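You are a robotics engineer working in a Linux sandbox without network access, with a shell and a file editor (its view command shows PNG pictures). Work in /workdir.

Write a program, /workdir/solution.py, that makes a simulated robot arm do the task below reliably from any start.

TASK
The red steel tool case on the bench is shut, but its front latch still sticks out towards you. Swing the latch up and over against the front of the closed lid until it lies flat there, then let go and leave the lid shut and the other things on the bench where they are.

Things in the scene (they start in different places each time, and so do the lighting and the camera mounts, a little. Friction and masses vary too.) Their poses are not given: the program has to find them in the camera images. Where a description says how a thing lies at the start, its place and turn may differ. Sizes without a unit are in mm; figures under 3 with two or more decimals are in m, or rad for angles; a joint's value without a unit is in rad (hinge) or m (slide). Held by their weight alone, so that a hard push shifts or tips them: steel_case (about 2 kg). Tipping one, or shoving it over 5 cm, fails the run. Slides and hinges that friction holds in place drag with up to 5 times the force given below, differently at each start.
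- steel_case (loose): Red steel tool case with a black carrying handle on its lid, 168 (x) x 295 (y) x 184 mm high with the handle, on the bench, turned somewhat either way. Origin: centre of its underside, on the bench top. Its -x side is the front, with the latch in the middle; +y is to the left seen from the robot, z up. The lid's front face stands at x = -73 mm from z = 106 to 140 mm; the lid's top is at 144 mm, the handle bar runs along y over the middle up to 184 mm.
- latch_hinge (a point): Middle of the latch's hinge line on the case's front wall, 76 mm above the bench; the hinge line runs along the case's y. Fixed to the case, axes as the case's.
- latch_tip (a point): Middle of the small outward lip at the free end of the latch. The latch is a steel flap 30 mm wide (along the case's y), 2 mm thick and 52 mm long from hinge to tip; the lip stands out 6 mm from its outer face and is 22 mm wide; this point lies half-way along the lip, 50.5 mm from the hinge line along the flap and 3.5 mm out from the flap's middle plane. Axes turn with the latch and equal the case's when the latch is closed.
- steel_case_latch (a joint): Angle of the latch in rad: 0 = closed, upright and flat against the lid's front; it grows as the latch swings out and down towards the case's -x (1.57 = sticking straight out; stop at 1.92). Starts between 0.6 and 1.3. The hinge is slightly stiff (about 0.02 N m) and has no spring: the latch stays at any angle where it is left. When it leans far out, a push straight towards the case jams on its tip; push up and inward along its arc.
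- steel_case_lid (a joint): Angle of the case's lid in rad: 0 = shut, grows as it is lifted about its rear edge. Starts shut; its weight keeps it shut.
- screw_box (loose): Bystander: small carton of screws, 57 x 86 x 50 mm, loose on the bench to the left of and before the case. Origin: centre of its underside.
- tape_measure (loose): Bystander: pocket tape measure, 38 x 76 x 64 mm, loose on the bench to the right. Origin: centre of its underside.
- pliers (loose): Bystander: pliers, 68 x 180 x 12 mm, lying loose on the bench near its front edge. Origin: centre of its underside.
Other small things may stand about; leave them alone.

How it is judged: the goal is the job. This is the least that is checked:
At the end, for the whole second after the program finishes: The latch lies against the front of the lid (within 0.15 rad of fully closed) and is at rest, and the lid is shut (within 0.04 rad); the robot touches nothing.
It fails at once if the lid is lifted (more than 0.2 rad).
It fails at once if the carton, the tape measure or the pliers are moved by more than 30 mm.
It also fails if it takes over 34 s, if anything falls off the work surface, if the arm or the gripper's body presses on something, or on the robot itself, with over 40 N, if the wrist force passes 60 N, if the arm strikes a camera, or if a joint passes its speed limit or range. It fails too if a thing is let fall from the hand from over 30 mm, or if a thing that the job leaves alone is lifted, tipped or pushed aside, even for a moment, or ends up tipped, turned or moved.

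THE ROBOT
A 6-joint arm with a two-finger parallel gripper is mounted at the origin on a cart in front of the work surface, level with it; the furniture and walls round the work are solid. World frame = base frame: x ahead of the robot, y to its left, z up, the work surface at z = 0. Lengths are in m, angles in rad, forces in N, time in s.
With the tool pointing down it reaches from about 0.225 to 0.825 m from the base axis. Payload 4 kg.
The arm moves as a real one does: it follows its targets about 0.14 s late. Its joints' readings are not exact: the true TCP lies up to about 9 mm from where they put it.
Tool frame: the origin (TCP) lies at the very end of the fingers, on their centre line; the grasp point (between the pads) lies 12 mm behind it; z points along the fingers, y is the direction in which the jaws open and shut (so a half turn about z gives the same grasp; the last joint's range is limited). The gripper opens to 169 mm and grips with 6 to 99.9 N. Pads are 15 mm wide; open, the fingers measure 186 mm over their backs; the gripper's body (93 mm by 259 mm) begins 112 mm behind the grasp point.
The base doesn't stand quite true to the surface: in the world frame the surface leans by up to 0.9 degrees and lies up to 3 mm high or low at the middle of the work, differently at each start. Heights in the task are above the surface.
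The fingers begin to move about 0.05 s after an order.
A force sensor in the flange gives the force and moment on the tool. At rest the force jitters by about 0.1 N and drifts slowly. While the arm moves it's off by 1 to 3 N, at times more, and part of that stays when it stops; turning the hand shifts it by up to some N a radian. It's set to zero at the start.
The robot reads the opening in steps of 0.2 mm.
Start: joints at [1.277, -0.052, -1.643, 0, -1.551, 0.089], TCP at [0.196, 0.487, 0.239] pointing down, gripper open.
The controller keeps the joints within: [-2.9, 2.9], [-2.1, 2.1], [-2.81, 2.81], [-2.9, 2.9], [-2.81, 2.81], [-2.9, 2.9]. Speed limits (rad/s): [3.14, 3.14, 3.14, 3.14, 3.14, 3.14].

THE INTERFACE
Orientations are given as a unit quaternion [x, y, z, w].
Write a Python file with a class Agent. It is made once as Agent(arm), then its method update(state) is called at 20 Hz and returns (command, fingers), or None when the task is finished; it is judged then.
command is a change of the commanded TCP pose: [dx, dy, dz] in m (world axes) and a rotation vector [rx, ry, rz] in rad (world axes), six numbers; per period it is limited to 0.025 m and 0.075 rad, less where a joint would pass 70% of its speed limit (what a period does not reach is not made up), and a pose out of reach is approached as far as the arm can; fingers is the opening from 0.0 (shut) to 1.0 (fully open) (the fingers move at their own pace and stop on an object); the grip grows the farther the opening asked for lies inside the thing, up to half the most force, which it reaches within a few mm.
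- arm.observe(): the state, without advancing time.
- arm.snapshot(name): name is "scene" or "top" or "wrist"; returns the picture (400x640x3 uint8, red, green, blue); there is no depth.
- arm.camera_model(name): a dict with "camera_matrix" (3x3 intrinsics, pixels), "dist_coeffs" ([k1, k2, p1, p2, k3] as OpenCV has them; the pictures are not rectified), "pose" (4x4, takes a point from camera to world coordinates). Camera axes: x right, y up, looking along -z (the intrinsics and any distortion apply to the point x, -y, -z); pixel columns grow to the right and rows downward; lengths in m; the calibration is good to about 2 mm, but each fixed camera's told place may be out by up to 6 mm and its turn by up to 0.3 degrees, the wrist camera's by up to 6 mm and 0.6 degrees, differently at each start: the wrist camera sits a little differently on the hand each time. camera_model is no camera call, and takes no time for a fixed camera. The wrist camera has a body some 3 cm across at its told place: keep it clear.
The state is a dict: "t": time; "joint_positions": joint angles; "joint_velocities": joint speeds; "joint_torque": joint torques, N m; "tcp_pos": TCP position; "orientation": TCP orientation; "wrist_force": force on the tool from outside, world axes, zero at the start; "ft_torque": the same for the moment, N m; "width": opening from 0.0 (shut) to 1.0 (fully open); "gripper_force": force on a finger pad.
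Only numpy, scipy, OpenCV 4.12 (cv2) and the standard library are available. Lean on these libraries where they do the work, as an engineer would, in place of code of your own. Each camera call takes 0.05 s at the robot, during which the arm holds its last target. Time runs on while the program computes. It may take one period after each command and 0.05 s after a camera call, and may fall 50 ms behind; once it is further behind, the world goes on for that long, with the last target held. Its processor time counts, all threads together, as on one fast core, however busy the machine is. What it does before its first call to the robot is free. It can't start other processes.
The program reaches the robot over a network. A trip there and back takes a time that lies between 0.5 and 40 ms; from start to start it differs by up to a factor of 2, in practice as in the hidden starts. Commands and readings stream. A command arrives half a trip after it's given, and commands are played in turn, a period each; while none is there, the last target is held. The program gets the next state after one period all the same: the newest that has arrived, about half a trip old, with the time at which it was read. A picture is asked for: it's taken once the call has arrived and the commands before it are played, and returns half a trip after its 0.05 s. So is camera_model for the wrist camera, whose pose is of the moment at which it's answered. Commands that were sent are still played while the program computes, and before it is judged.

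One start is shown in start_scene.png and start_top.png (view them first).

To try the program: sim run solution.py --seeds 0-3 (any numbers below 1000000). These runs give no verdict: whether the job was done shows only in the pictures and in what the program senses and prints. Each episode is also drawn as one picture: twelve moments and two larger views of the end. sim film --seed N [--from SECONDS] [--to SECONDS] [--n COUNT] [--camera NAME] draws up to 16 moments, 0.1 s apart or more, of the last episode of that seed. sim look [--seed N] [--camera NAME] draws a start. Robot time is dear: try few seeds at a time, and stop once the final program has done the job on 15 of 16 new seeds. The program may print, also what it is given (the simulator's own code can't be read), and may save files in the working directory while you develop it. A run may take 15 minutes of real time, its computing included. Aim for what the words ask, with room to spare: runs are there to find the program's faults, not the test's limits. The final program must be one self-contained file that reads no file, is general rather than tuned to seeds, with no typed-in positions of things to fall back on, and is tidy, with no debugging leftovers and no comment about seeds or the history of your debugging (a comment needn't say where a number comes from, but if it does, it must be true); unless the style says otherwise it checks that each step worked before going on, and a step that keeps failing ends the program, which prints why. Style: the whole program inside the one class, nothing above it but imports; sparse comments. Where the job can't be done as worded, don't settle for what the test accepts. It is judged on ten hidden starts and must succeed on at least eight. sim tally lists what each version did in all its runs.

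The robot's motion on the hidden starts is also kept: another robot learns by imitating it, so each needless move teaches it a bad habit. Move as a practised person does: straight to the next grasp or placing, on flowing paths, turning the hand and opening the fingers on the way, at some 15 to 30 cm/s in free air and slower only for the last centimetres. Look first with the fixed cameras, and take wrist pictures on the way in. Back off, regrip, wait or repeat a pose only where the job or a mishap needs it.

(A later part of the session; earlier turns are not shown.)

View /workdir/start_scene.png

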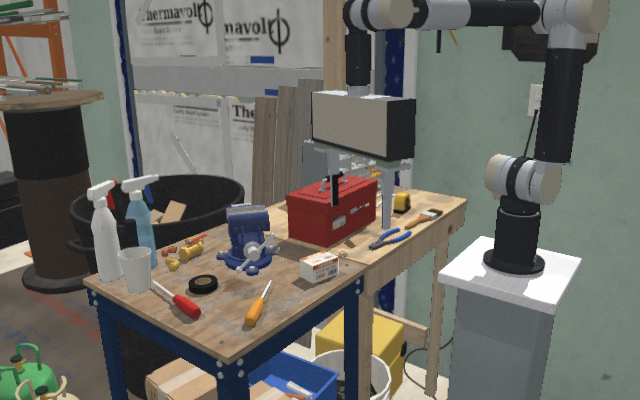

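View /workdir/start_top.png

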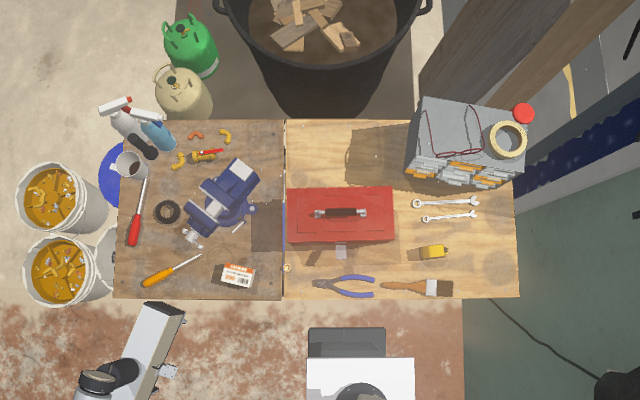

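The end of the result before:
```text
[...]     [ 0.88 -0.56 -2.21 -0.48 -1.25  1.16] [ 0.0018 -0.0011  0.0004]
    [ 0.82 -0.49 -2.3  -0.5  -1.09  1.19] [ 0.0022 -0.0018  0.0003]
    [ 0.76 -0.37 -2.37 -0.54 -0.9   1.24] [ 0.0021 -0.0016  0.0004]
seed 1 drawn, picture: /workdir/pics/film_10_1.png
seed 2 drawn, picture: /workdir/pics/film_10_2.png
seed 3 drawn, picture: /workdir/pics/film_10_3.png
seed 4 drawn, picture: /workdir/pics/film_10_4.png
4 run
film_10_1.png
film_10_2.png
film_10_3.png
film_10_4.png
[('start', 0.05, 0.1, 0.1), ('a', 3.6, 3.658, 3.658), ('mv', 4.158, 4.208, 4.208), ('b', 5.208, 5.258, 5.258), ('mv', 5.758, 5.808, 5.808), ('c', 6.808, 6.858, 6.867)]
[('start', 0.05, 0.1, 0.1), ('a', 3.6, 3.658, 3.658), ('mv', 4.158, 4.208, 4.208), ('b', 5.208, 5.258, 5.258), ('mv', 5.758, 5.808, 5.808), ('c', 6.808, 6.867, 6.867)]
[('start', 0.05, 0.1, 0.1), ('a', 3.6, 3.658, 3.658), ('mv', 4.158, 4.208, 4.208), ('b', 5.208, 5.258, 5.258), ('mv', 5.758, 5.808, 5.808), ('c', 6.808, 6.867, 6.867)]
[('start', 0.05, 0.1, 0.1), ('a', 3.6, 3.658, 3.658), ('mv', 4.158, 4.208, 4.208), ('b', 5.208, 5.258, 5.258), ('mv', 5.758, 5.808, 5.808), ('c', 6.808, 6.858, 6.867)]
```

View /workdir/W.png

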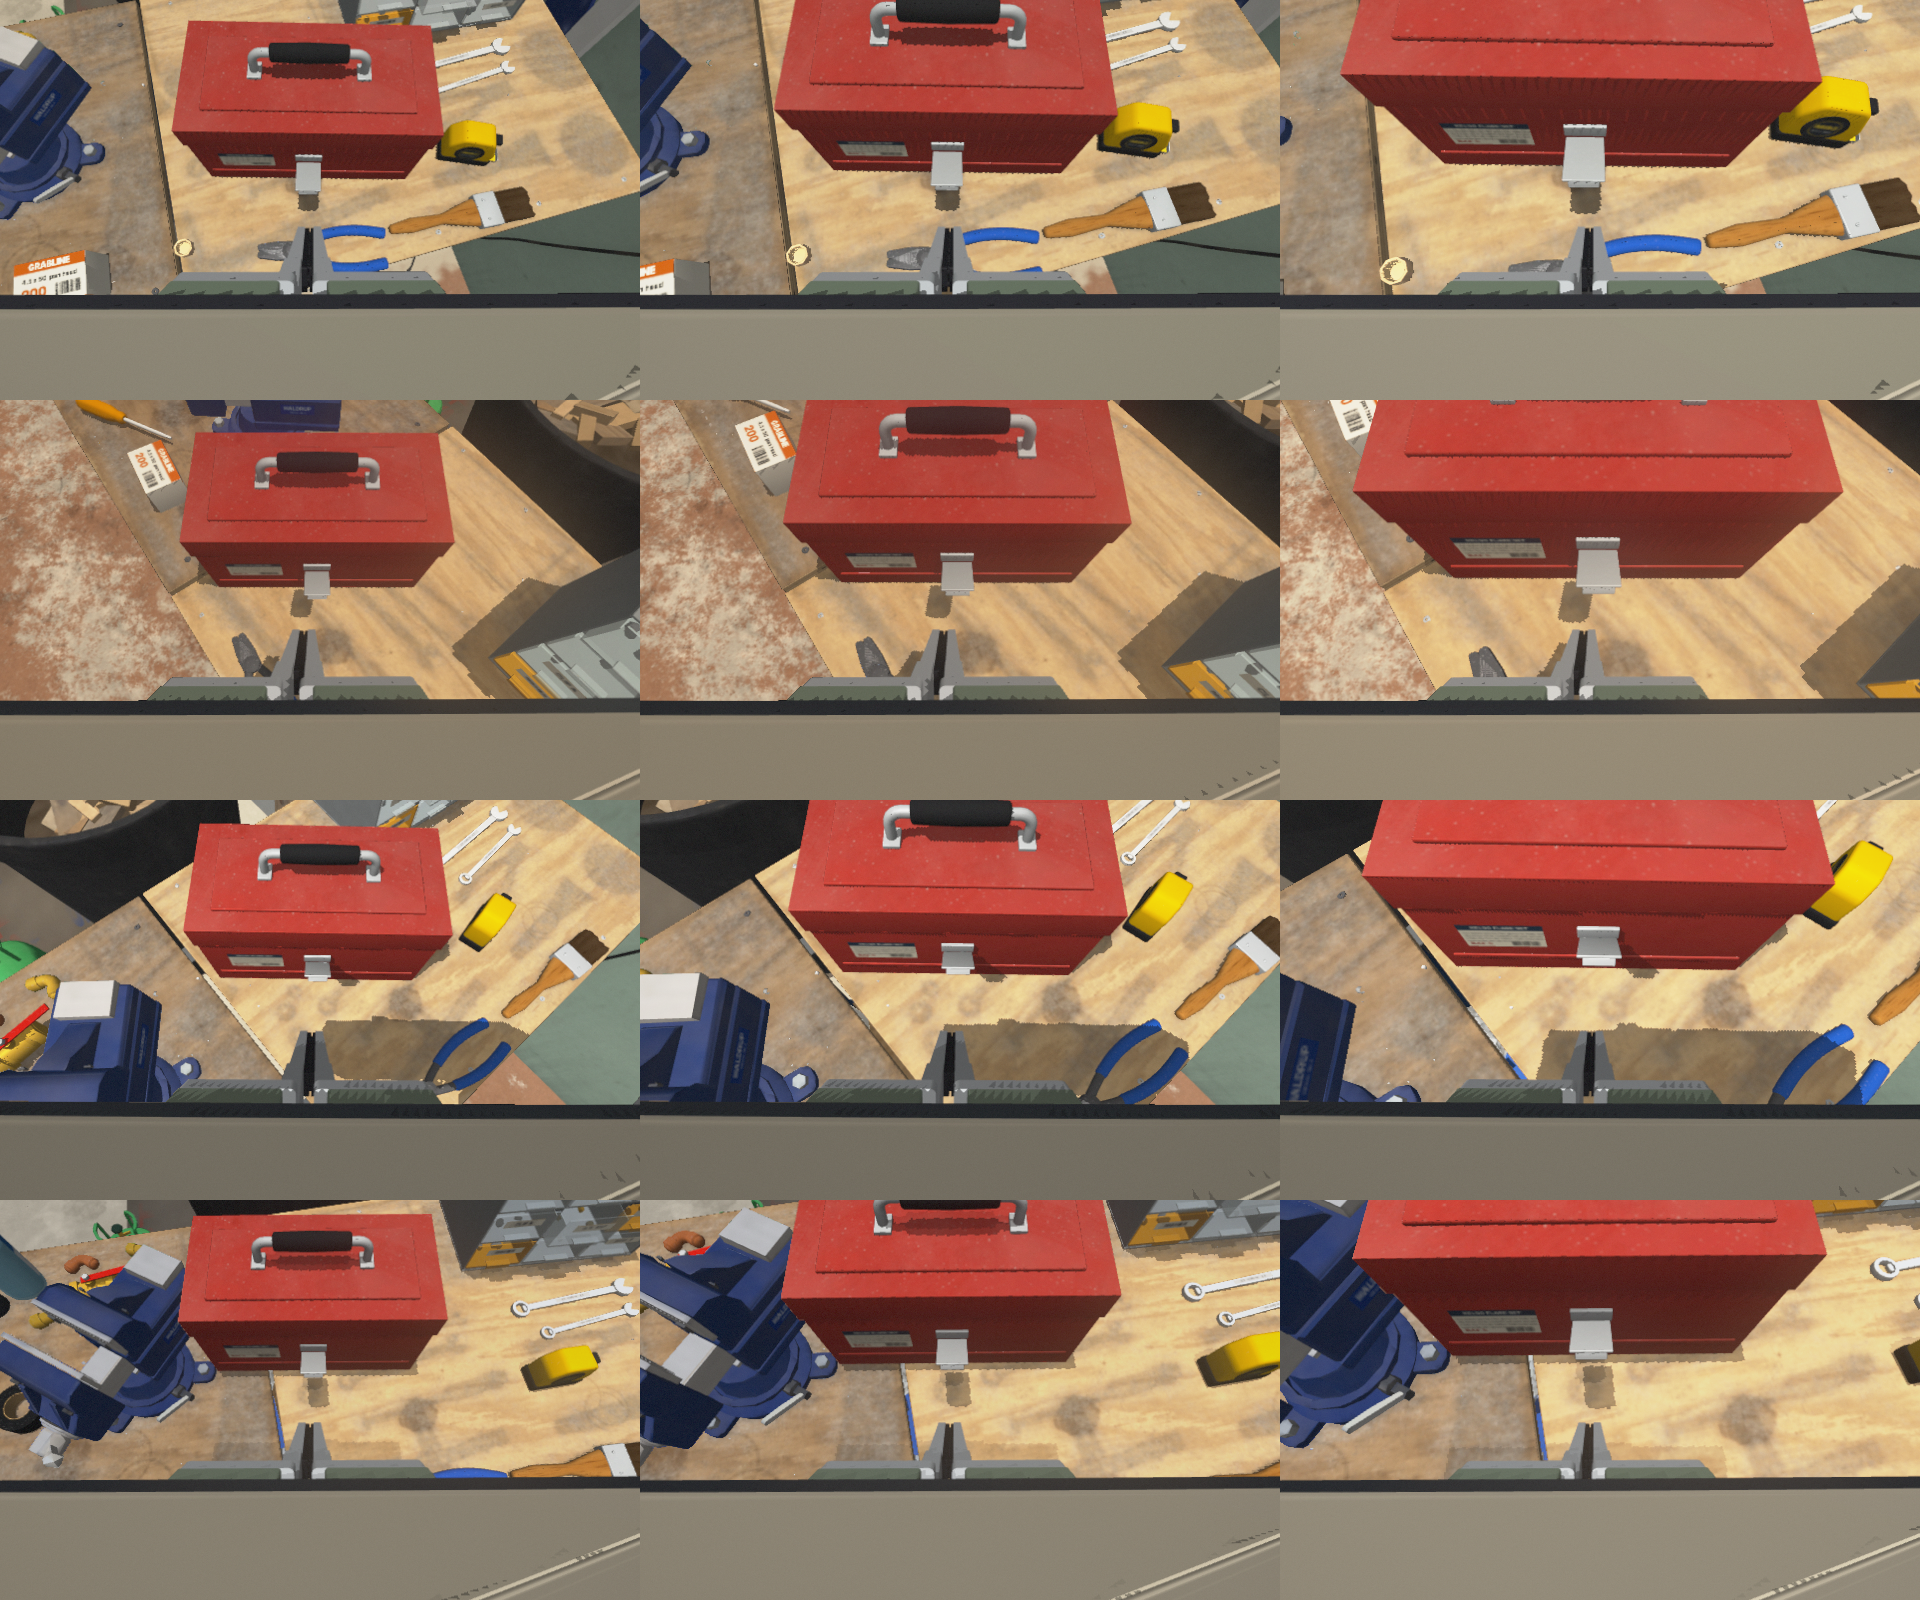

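```bash
cd /workdir; cat > kin.py <<'E'
import pickle,numpy as np
from scipy.spatial.transform import Rotation as R
from scipy.optimize import least_squares
np.set_printoptions(precision=4,suppress=True,linewidth=150)
L=[s for k in range(4) for s in pickle.load(open(f'e/p{k}.pkl','rb'))['log'][::4]]
Q=np.array([s['joint_positions'] for s in L]);P=np.array([s['tcp_pos'] for s in L]);O=R.from_quat([s['orientation'] for s in L])
import itertools
def rots(Q,sg):
    r=R.identity(len(Q));out=[]
    for i,a in enumerate('zyyzyz'):
        r=r*R.from_euler(a,Q[:,i:i+1]*sg[i]);out.append(r)
    return out
best=[]
for sg in itertools.product([1,-1],repeat=6):
    d=rots(Q,sg)[-1].inv()*O; best.append(((d*d[0].inv()).magnitude().max(),sg,d[0].as_rotvec()))
best.sort(key=lambda x:x[0]);print(best[:2])
sg=best[0][1];rs=rots(Q,sg)
A=np.concatenate([np.stack([r.as_matrix()[:,:,j] for j in js],2) for r,js in zip(rs,[(0,1,2),(0,2),(0,2),(0,1),(0,2),(0,1)])],2).reshape(-1,13)
x=np.linalg.lstsq(A,P.ravel(),rcond=None)[0];print(x,abs(A@x-P.ravel()).max())
import cv2
D=pickle.load(open('e/p2.pkl','rb'));print(D['case'])
cv2.imwrite('a.png',np.hstack([cv2.resize(D['top'][120:280,160:320],None,fx=5,fy=5),cv2.resize(D['scene'][150:310,180:340],None,fx=5,fy=5)])[...,::-1])
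E
python3 kin.py
```

View /workdir/a.png

View /workdir/pics/film_10_2.png

```text
[(np.float64(9.081710915937277e-16), (1, 1, -1, 1, -1, 1), array([-0.    , -0.    , -3.1416])), (np.float64(0.7335494333897901), (1, -1, 1, -1, 1, 1), array([ 0.0052, -0.0005, -3.1414]))]
[ 0.      0.0061  0.2342 -0.      0.4069  0.      0.5444  0.     -0.0527  0.      0.3912  0.      0.    ] 1.1657341758564144e-15
[ 0.6399  0.0616  0.     -0.7151]
```

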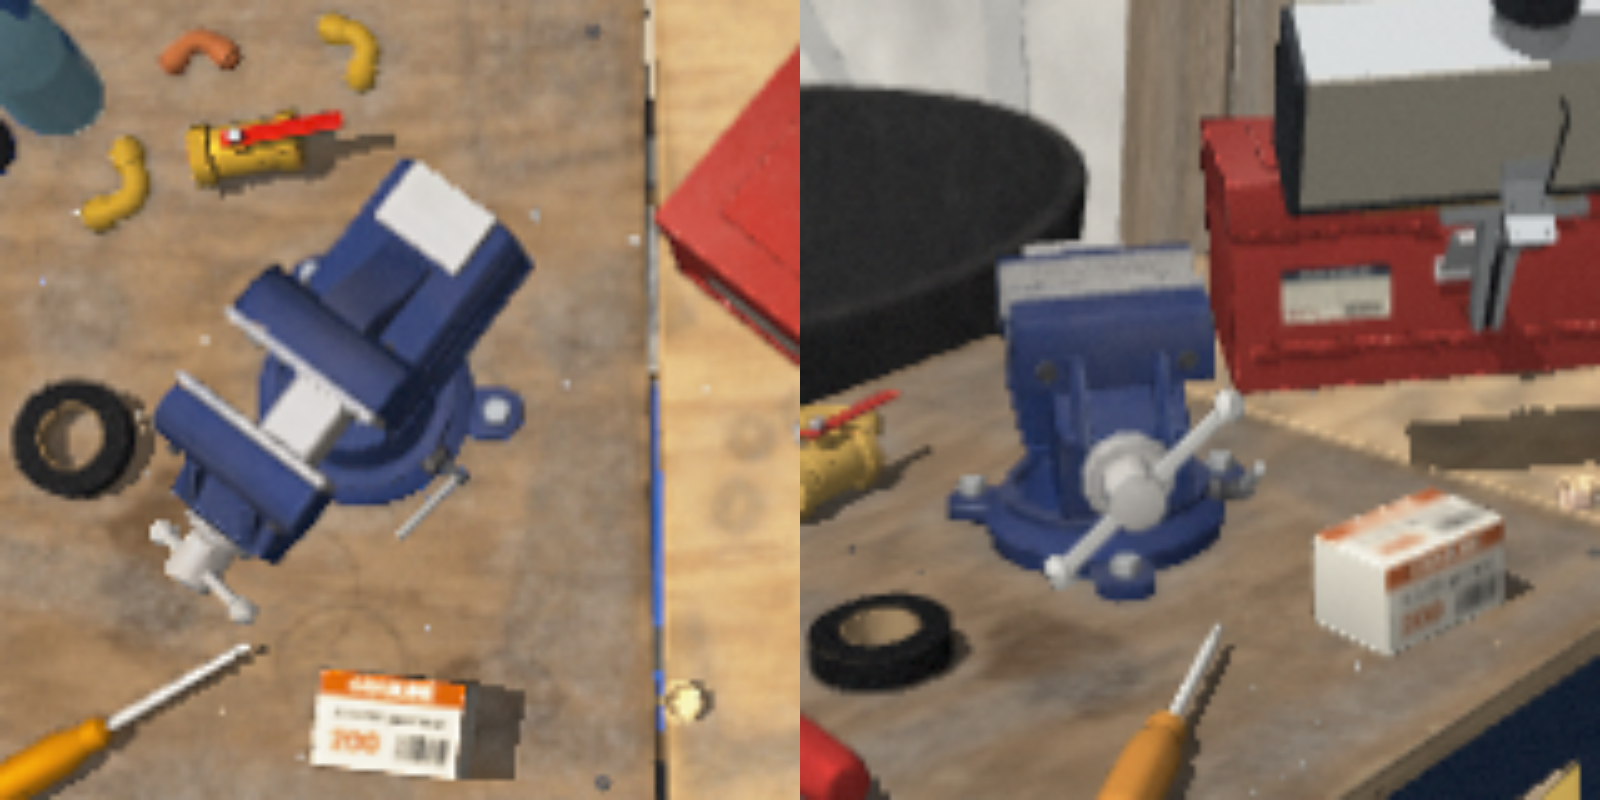

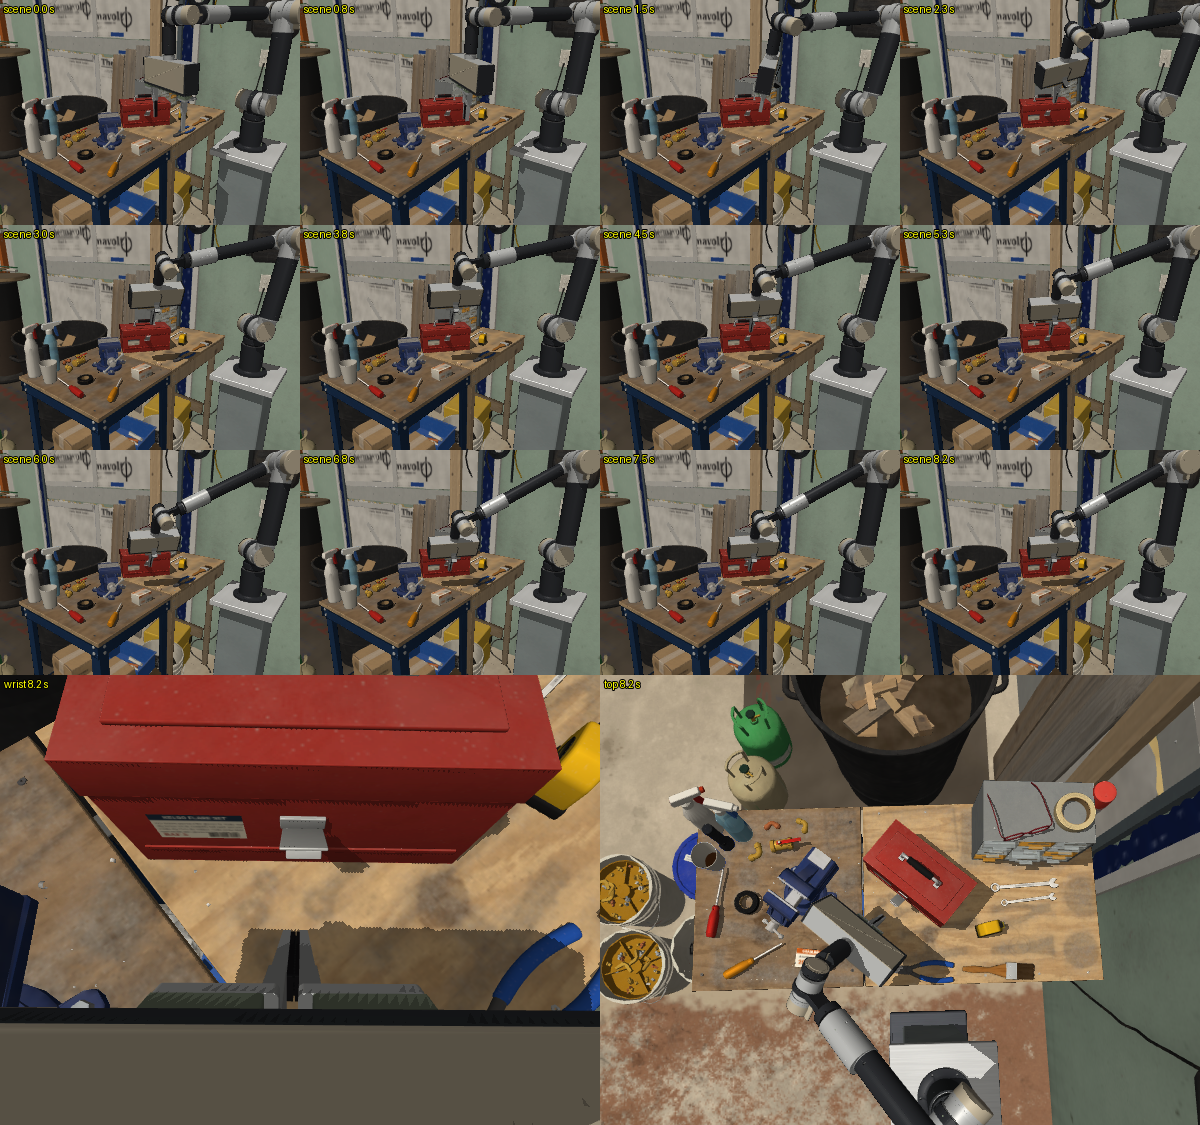

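```bash
cd /workdir; cat > fit.py <<'E'
import pickle,numpy as np,cv2,time
from scipy.spatial.transform import Rotation as R
from scipy.optimize import least_squares
np.set_printoptions(precision=4,suppress=True,linewidth=150)
Ds=[pickle.load(open(f'e/p{k}.pkl','rb')) for k in range(4)]
def ray(m,uv):
    q=cv2.undistortPoints(np.array(uv,float).reshape(-1,1,2),m['camera_matrix'],m['dist_coeffs'])[0,0]
    d=m['pose'][:3,:3]@[q[0],-q[1],-1];return m['pose'][:3,3],d/np.linalg.norm(d)
D=Ds[2]
for a,b in [((375,420),(390,255)),((325,482),(405,290)),((228,315),(200,268)),((180,375),(208,303))]:
    o1,d1=ray(D['top_m'],np.array(a)/5-.4+(160,120));o2,d2=ray(D['scene_m'],np.array(b)/5-.4+(180,150))
    t=np.linalg.lstsq(np.c_[d1,-d2],o2-o1,rcond=None)[0];print(o1+t[0]*d1,o2+t[1]*d2)
def T(s):
    M=np.eye(4);M[:3,:3]=R.from_quat(s['orientation']).as_matrix();M[:3,3]=s['tcp_pos'];return M
for D in Ds:
    for p in D['pics']:
        if p['m']: 
            H=np.linalg.inv(T(p['o2']))@p['m']['pose'];print(p['tag'],H[:3,3],R.from_matrix(H[:3,:3]).as_rotvec())
p=Ds[2]['pics']
cv2.imwrite('a.png',np.vstack([np.hstack([cv2.resize(D['pics'][-1]['im'][110:310,250:370],None,fx=4,fy=4,interpolation=cv2.INTER_NEAREST) for D in Ds]),np.hstack([cv2.resize(D['pics'][0]['im'][210:310,x:x+120],None,fx=4,fy=4,interpolation=cv2.INTER_NEAREST) for D in Ds[:2] for x in (110,400)])])[...,::-1])
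E
python3 fit.py
```

View /workdir/a.png

```text
[0.5737 0.3706 0.153 ] [0.5704 0.3679 0.1519]
[0.5409 0.3991 0.1492] [0.535  0.3944 0.1473]
[0.6344 0.4522 0.1567] [0.6318 0.4498 0.1555]
[0.6024 0.4799 0.153 ] [0.598 0.476 0.151]
start [ 0.0735  0.0039 -0.2238] [2.1051 2.1071 0.2284]
a [ 0.0735  0.0039 -0.2238] [2.1051 2.1071 0.2284]
b [ 0.0735  0.0039 -0.2238] [2.1051 2.1071 0.2284]
c [ 0.0735  0.0039 -0.2238] [2.1051 2.1071 0.2284]
start [ 0.0735  0.0039 -0.2238] [2.1051 2.1071 0.2284]
a [ 0.0735  0.0039 -0.2238] [2.1051 2.1071 0.2284]
b [ 0.0735  0.0039 -0.2238] [2.1051 2.1071 0.2284]
c [ 0.0735  0.0039 -0.2238] [2.1051 2.1071 0.2284]
start [ 0.0735  0.0039 -0.2238] [2.1051 2.1071 0.2284]
a [ 0.0735  0.0039 -0.2238] [2.1051 2.1071 0.2284]
b [ 0.0735  0.0039 -0.2238] [2.1051 2.1071 0.2284]
c [ 0.0735  0.0039 -0.2238] [2.1051 2.1071 0.2284]
start [ 0.0735  0.0039 -0.2238] [2.1051 2.1071 0.2284]
a [ 0.0735  0.0039 -0.2238] [2.1051 2.1071 0.2284]
b [ 0.0735  0.0039 -0.2238] [2.1051 2.1071 0.2284]
c [ 0.0735  0.0039 -0.2238] [2.1051 2.1071 0.2284]
```

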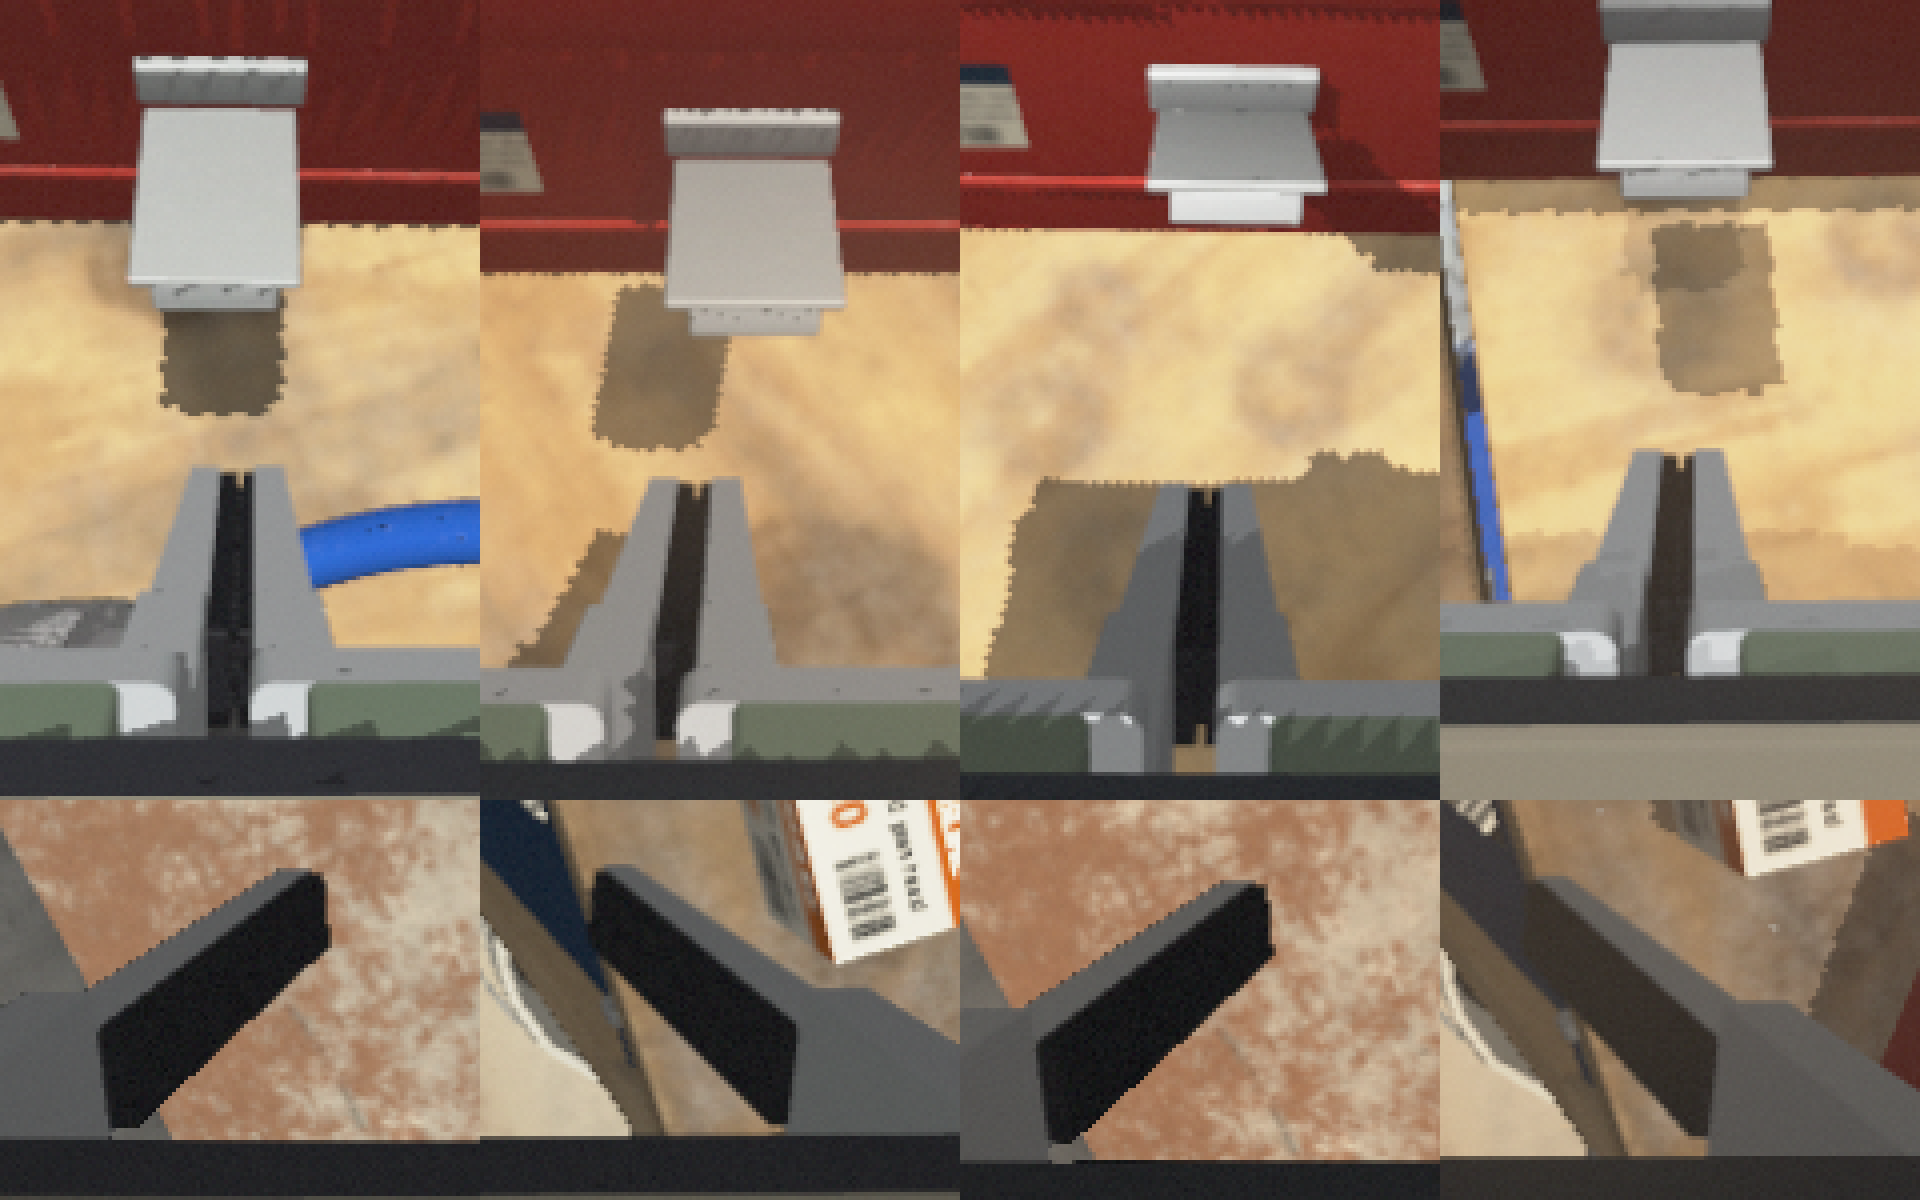

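```bash
cd /workdir; sim look --seed 100 --camera top; time (for s in $(seq 101 147); do sim look --seed $s --camera top >/dev/null; done); ls pics | head -8; python3 -c "
import cv2,glob
print(cv2.imread(sorted(glob.glob('pics/*100*'))[0]).shape)"
```

```text
picture: /workdir/pics/look_1.png
film_10_1.png
film_10_2.png
film_10_3.png
film_10_4.png
look_1.png
look_10.png
look_11.png
look_12.png

real	3m7.391s
user	0m1.573s
sys	0m0.411s
Traceback (most recent call last):
  File "<string>", line 3, in <module>
    print(cv2.imread(sorted(glob.glob('pics/*100*'))[0]).shape)
                     ~~~~~~~~~~~~~~~~~~~~~~~~~~~~~~~^^^
IndexError: list index out of range
```

```bash
cd /workdir; python3 -c "
import cv2,numpy as np
L=[]
for i in range(48):
    im=cv2.imread(f'pics/look_{i+1}.png'); 
    if i==0: print(im.shape)
    im=cv2.resize(im,(640,400))[95:320,200:500].copy();cv2.putText(im,str(100+i),(5,215),0,.7,(0,0,0),2);L.append(im)
cv2.imwrite('a.png',np.vstack([np.hstack(L[i:i+6]) for i in range(0,48,6)]))"
```

View /workdir/a.png

```text
(400, 640, 3)
```

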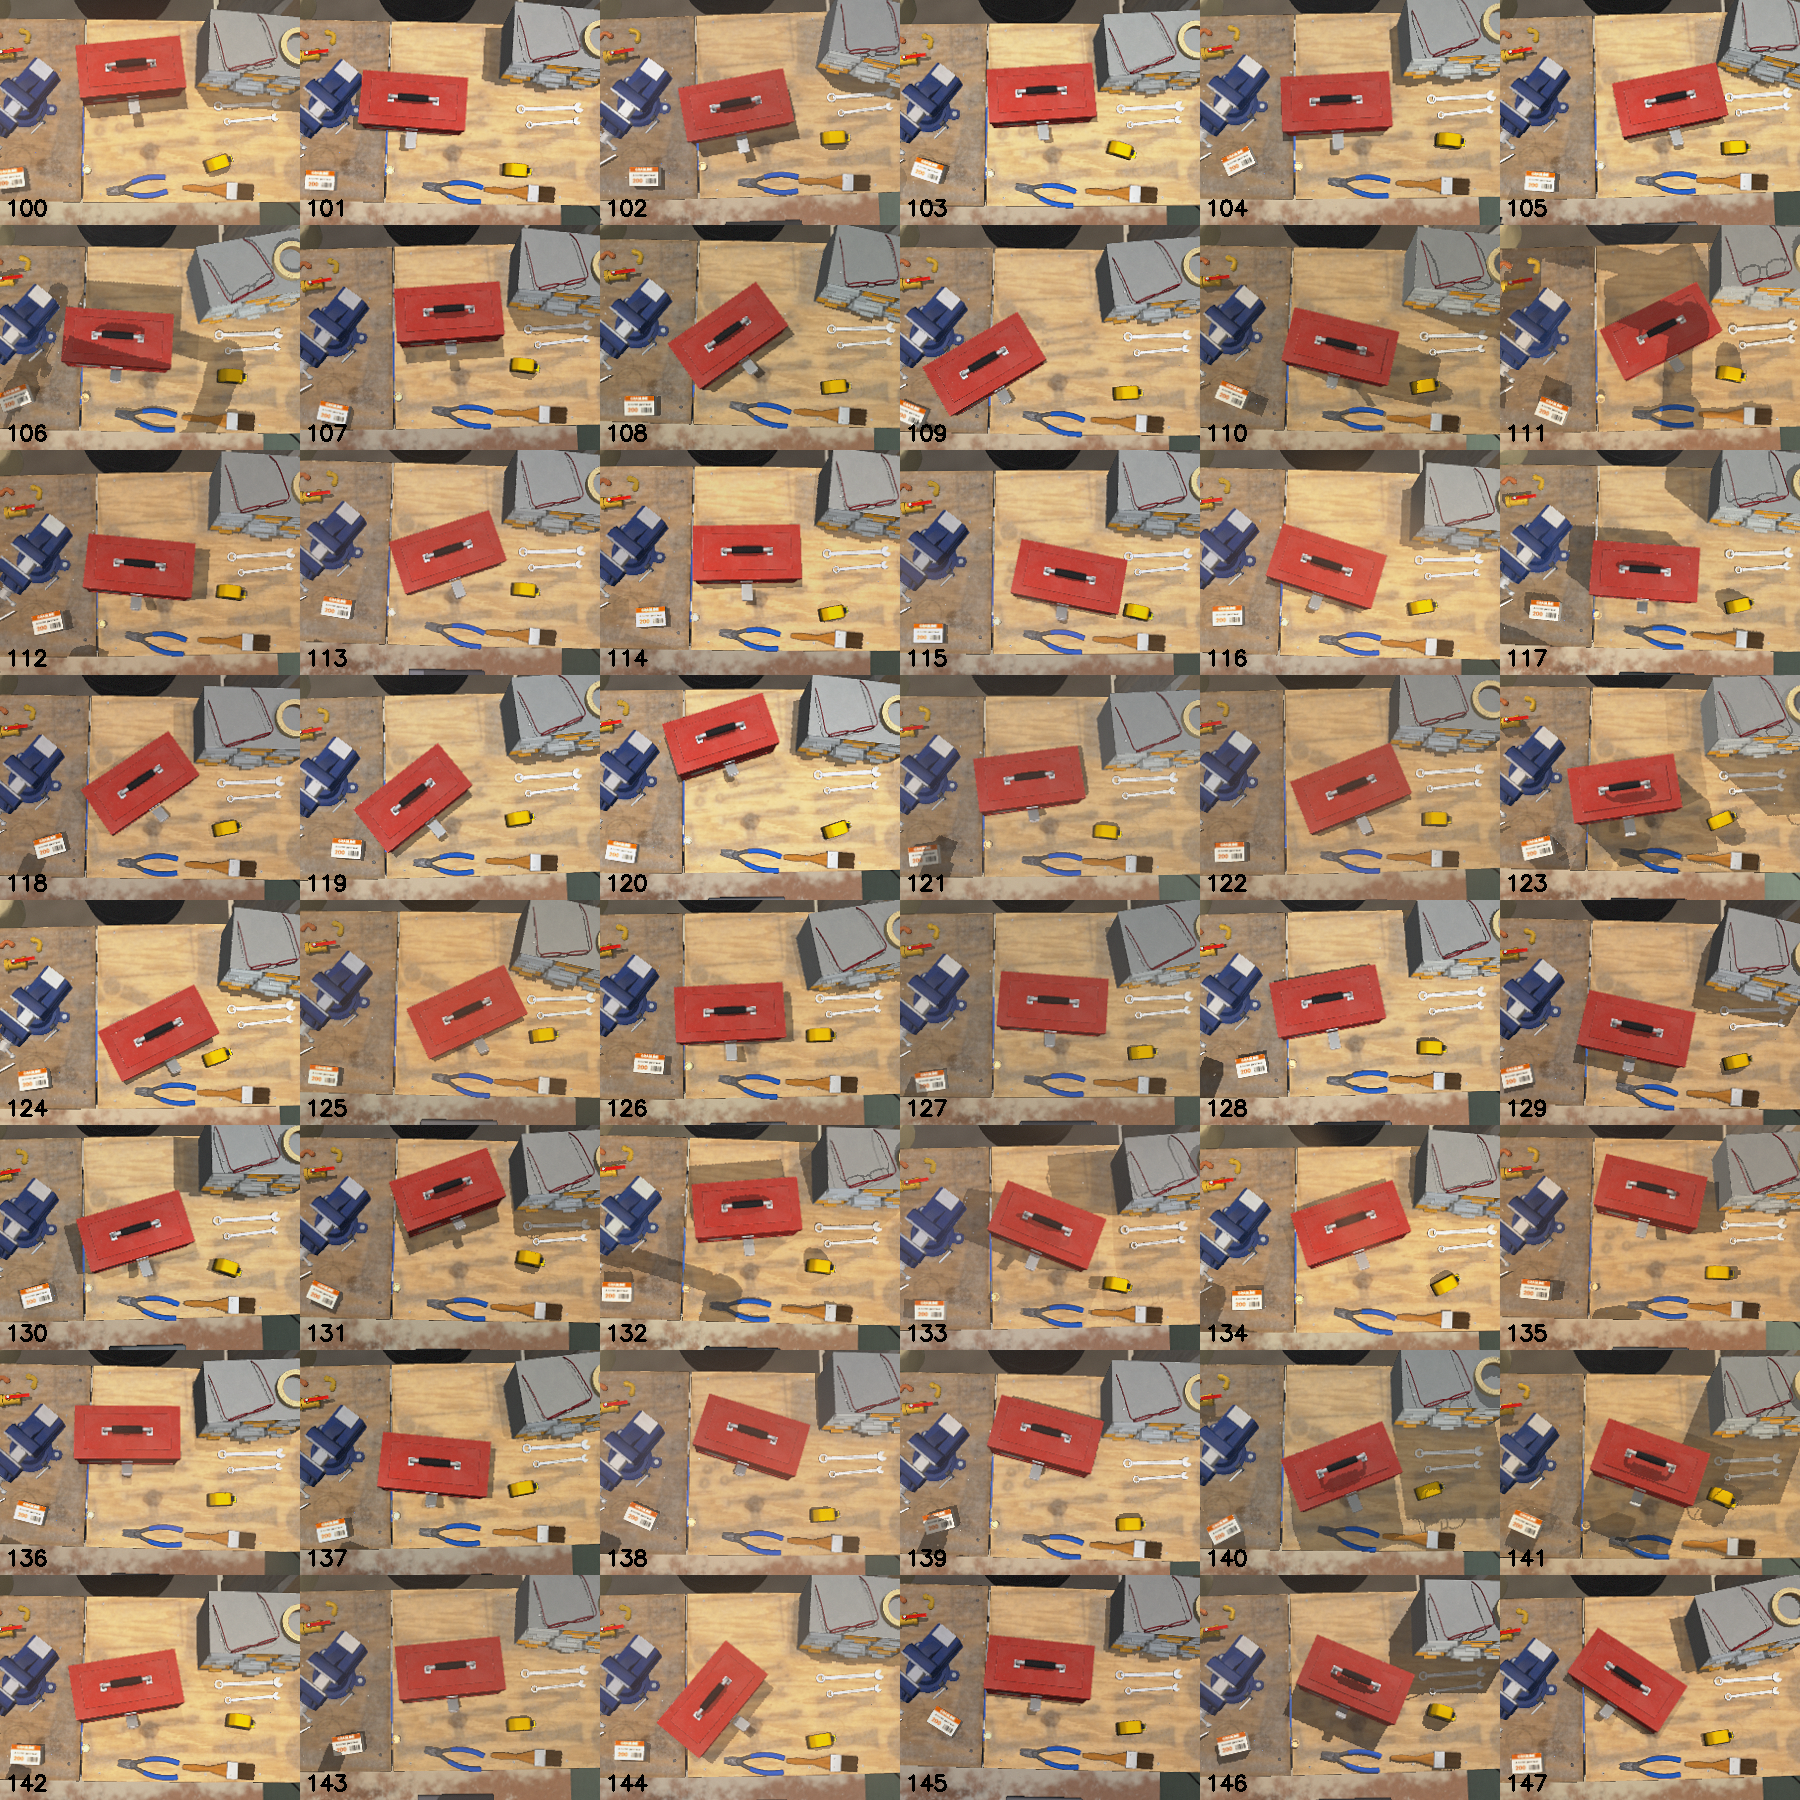

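```bash
cd /workdir; cat > fit2.py <<'E'
import pickle,numpy as np,cv2,time
from scipy.spatial.transform import Rotation as R
from scipy.optimize import least_squares
np.set_printoptions(precision=4,suppress=True,linewidth=150)
Ds=[pickle.load(open(f'e/p{k}.pkl','rb')) for k in range(4)]
def T(s):
    M=np.eye(4);M[:3,:3]=R.from_quat(s['orientation']).as_matrix();M[:3,3]=s['tcp_pos'];return M
def outline(im,m):
    r,g,b=cv2.split(im.astype(np.float32))
    mask=((r>1.8*g)&(r>1.8*b)&(g-b<.2*r)&(r>35)).astype(np.uint8)
    mask=cv2.morphologyEx(mask,cv2.MORPH_OPEN,np.ones((3,3)))
    c=max(cv2.findContours(mask,cv2.RETR_EXTERNAL,cv2.CHAIN_APPROX_NONE)[0],key=cv2.contourArea)[:,0]
    c=c[(c>2).all(1)&(c<[637,397]).all(1)][::3]
    return cv2.undistortPoints(c[:,None].astype(float),m['camera_matrix'],m['dist_coeffs'])[:,0]
def box(x0,x1,y,z0,z1): return np.array([[a,b,c] for a in (x0,x1) for b in(-y,y) for c in (z0,z1)])
def sd(B,p,pose,q):
    W=R.from_rotvec([p[4],p[5],0]).apply(R.from_euler('z',p[3]).apply(B))+p[:3];c=(W-pose[:3,3])@pose[:3,:3];uv=np.c_[c[:,0],-c[:,1]]/-c[:,2:]
    h=uv[cv2.convexHull(uv.astype(np.float32),returnPoints=False)[:,0]];e=np.roll(h,-1,0)-h
    n=np.c_[e[:,1],-e[:,0]];n/=np.linalg.norm(n,axis=1)[:,None]
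    return (q@n.T-(h*n).sum(1)).max(1)
def res(p,d,pose,q,f): return np.minimum(sd(box(-.073,.073,d[0],.106,.14),p,pose,q),sd(box(-d[1],d[1],d[2],d[3],.106),p,pose,q))*f+.5
V=[]
for D in Ds:
    for p in D['pics']:
        if p['tag'] in 'abc': V.append((np.r_[D['case'],0,0],p['m']['pose'],outline(p['im'],p['m'])))
def F(x): return np.concatenate([res(x[4+6*i:10+6*i],x[:4],v[1],v[2],321) for i,v in enumerate(V)]+[x[3:4]*1e4])
x=np.r_[.146,.07,.143,0,np.concatenate([v[0] for v in V])]
for fs in (5,.7): x=least_squares(F,x,loss='cauchy',f_scale=fs,x_scale=.01).x
print(x[:4],np.median(abs(F(x))));print(x[4:].reshape(-1,6));d=x[:4]
for D in Ds:
    H=np.linalg.inv(T(D['pics'][0]['o2']))@D['pics'][0]['m']['pose'];m=D['pics'][0]['m']
    for p in D['pics'][1:]:
        q=outline(p['im'],m)
        for o in (['o0','o1'] if p['tag']=='mv' else ['o1']):
            y=D['case']
            for fs in (5,.7): y=least_squares(lambda y:res(np.r_[y,0,0],d,T(p[o])@H,q,321),y,loss='cauchy',f_scale=fs,x_scale=.01).x
            print(p['tag'],o,y)
    q=outline(D['top'],D['top_m']);y=least_squares(lambda y:res(np.r_[y[:2],0,y[2],0,0],d,D['top_m']['pose'],q,471),D['case'][[0,1,3]],loss='cauchy',f_scale=1).x;print('top',y)
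D=Ds[0]
for s,(t,c) in zip(D['log'][:0],D['cmd']): pass
cm=dict(D['cmd'])
for s in D['log'][0:70:5]+D['log'][98:]: print(round(s['t'],3),s['tcp_pos'],cm.get(s['t']),s['wrist_force'].round(2),round(s['width'],3))
E
python3 fit2.py
```

```text
[0.145  0.0716 0.1415 0.0045] 0.40789844243351137
[[ 0.5407  0.0011  0.0082 -0.2883  0.0088 -0.0212]
 [ 0.5406  0.0008  0.007  -0.288   0.0082 -0.0184]
 [ 0.5412  0.0008  0.0062 -0.2869  0.0075 -0.0199]
 [ 0.542   0.1645  0.006   0.9545 -0.0023  0.007 ]
 [ 0.5425  0.1644  0.0057  0.9523 -0.0119  0.0023]
 [ 0.5426  0.1655  0.0048  0.9519 -0.0055  0.0071]
 [ 0.6375  0.0561  0.0056 -0.7261  0.0113 -0.0107]
 [ 0.6374  0.0562  0.0044 -0.726   0.0089 -0.0089]
 [ 0.6378  0.0565  0.0032 -0.7261  0.0078 -0.0077]
 [ 0.6443  0.1498  0.0084 -0.1767  0.0057  0.0023]
 [ 0.6445  0.1492  0.0077 -0.1759 -0.0092  0.0058]
 [ 0.6449  0.1499  0.0066 -0.1742  0.0001 -0.0012]]
a o1 [ 0.5394  0.0004  0.0081 -0.2975]
mv o0 [ 0.5395  0.0005  0.0081 -0.2972]
mv o1 [ 0.5408  0.0001  0.0033 -0.2978]
b o1 [ 0.5397  0.0003  0.007  -0.292 ]
mv o0 [ 0.5399  0.0003  0.0066 -0.2911]
mv o1 [ 0.5415 -0.0004  0.0013 -0.2915]
c o1 [ 0.5404  0.0006  0.0056 -0.2912]
top [ 0.5422 -0.0027 -0.2815]
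a o1 [0.5424 0.1646 0.006  0.9514]
mv o0 [0.5423 0.1644 0.0064 0.9476]
mv o1 [0.5429 0.1657 0.0012 0.9474]
b o1 [0.5427 0.1651 0.0057 0.9564]
mv o0 [0.543  0.1655 0.0056 0.955 ]
mv o1 [0.5438 0.1672 0.0004 0.9554]
c o1 [0.543  0.166  0.0051 0.9524]
top [0.5435 0.1813 0.9508]
a o1 [ 0.6367  0.0553  0.0055 -0.7342]
mv o0 [ 0.6369  0.0552  0.005  -0.7347]
mv o1 [ 0.6378  0.054  -0.0001 -0.7346]
b o1 [ 0.6369  0.0556  0.0043 -0.7307]
mv o0 [ 0.6372  0.0556  0.0036 -0.7305]
mv o1 [ 0.6385  0.0543 -0.0017 -0.7306]
c o1 [ 0.6375  0.0562  0.0031 -0.7317]
top [ 0.6464  0.0562 -0.72  ]
a o1 [ 0.6444  0.1494  0.0084 -0.1799]
mv o0 [ 0.6445  0.1496  0.0081 -0.1758]
mv o1 [ 0.6459  0.149   0.0031 -0.176 ]
b o1 [ 0.6448  0.1498  0.0077 -0.1708]
mv o0 [ 0.6445  0.1497  0.0074 -0.1752]
mv o1 [ 0.6462  0.149   0.0021 -0.1757]
c o1 [ 0.6448  0.1499  0.0066 -0.1745]
top [ 0.6359  0.154  -0.1866]
0.0 [0.1949 0.488  0.2383] [0.195  0.4877 0.2383] [0. 0. 0.] 0.999
0.35 [0.1958 0.4864 0.2402] [0.199  0.4759 0.2378] [-0.31  0.48 -0.36] 0.765
0.6 [0.2018 0.4693 0.2385] [0.2081 0.4496 0.2367] [-0.46  1.27  0.26] 0.392
0.85 [0.2122 0.4392 0.2371] [0.221  0.4118 0.2351] [ 0.06  2.56 -0.95] 0.033
1.1 [0.2256 0.3978 0.2355] [0.2369 0.3656 0.2331] [ 0.73  0.38 -0.78] 0.003
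1.35 [0.242  0.35   0.2336] [0.2546 0.314  0.231 ] [-0.32 -0.96  1.53] 0.003
1.6 [0.2603 0.2984 0.2315] [0.2732 0.2599 0.2287] [-0.58 -1.59  1.97] 0.003
1.85 [0.2788 0.2449 0.2292] [0.2915 0.2065 0.2264] [-0.11 -2.5   0.39] 0.003
2.1 [0.2965 0.193  0.2269] [0.3086 0.1566 0.2243] [-1.37 -1.21  0.6 ] 0.003
2.35 [0.3133 0.1449 0.2259] [0.3235 0.1134 0.2225] [1.62 0.36 0.59] 0.003
2.6 [0.3267 0.1032 0.2236] [0.335  0.0799 0.2211] [ 0.19 -1.27 -1.06] 0.003
2.85 [0.338  0.0724 0.2217] [0.3422 0.059  0.2202] [ 0.85 -1.56  0.18] 0.003
3.1 [0.3441 0.0552 0.2204] None [-0.96 -1.98 -0.13] 0.003
3.35 [0.3452 0.0525 0.2202] None [-0.2  -1.4   0.17] 0.003
5.108 [0.3646 0.047  0.1504] None [-0.37 -1.6   0.39] 0.003
5.158 [0.3646 0.047  0.1504] None [-0.26 -1.54  0.19] 0.003
5.208 [0.3646 0.047  0.1503] [0.3635 0.048  0.1495] [-0.4  -1.4   0.11] 0.003
5.308 [0.3646 0.047  0.1503] [0.364  0.0479 0.1479] [-0.19 -1.33  0.21] 0.003
5.358 [0.3646 0.047  0.1502] [0.3648 0.0476 0.1454] [-0.17 -1.33  0.52] 0.003
5.408 [0.3648 0.0472 0.1498] [0.3658 0.0473 0.1422] [-0.17 -1.54  0.76] 0.003
5.458 [0.3652 0.0476 0.1487] [0.3671 0.047  0.1383] [-0.02 -1.64  1.19] 0.003
5.508 [0.3657 0.0481 0.1467] [0.3685 0.0466 0.1338] [-0.46 -0.29 -0.02] 0.003
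5.558 [0.3666 0.0476 0.144 ] [0.3701 0.0461 0.1289] [ 0.45 -1.49  0.47] 0.003
5.608 [0.3677 0.0471 0.1406] [0.3718 0.0456 0.1236] [ 0.1  -1.61  0.96] 0.003
5.658 [0.369  0.0466 0.1365] [0.3735 0.0451 0.1181] [-0.42 -1.4   1.13] 0.003
5.708 [0.3704 0.046  0.1319] [0.3753 0.0446 0.1125] [-0.63 -0.4   1.99] 0.003
5.758 [0.372  0.0454 0.1269] [0.3771 0.0441 0.1069] [ 0.02 -1.25  1.24] 0.003
5.858 [0.3747 0.0437 0.1169] [0.3789 0.0436 0.1014] [-0.5  -1.51 -1.05] 0.003
5.908 [0.3761 0.0428 0.1134] [0.3806 0.0431 0.0961] [-1.49 -1.3   0.63] 0.003
5.958 [0.3775 0.0426 0.1093] [0.3821 0.0427 0.0912] [ 0.52 -1.74  1.  ] 0.003
6.008 [0.379  0.0427 0.1045] [0.3836 0.0423 0.0867] [-1.03 -1.47 -0.08] 0.003
6.058 [0.3804 0.0428 0.0993] [0.3848 0.0419 0.0828] [-0.83 -2.1   1.  ] 0.003
6.108 [0.3818 0.0427 0.0942] [0.3859 0.0416 0.0796] [ 0.09 -1.55  0.8 ] 0.003
6.158 [0.3833 0.0423 0.0896] [0.3867 0.0414 0.0771] [-0.16 -2.2   0.08] 0.003
6.208 [0.3846 0.0418 0.0855] [0.3872 0.0413 0.0755] [-0.39 -2.14  0.45] 0.003
6.258 [0.3858 0.0411 0.082 ] [0.3873 0.0412 0.075 ] [-0.07 -0.23  0.05] 0.003
6.308 [0.3868 0.0403 0.0792] None [-0.41 -0.71 -0.31] 0.003
6.358 [0.3875 0.0395 0.0772] None [-0.1  -1.31 -0.61] 0.003
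6.408 [0.3879 0.0396 0.076 ] None [ 0.47 -0.94 -0.34] 0.003
6.458 [0.3882 0.0397 0.0755] None [ 0.07 -1.5   0.22] 0.003
6.508 [0.3885 0.0398 0.0754] None [-0.11 -1.43  0.66] 0.003
6.558 [0.3886 0.0399 0.0754] None [-0.21 -1.35  0.55] 0.003
6.608 [0.3886 0.0399 0.0754] None [-0.2  -1.21  0.51] 0.003
6.658 [0.3887 0.0399 0.0754] None [-0.28 -1.02  0.63] 0.003
6.708 [0.3887 0.0399 0.0754] None [-0.15 -1.29  0.45] 0.003
6.758 [0.3887 0.0399 0.0754] None [-0.08 -0.99  0.55] 0.003
6.808 [0.3887 0.0399 0.0753] None [-0.18 -0.99  0.81] 0.003
```

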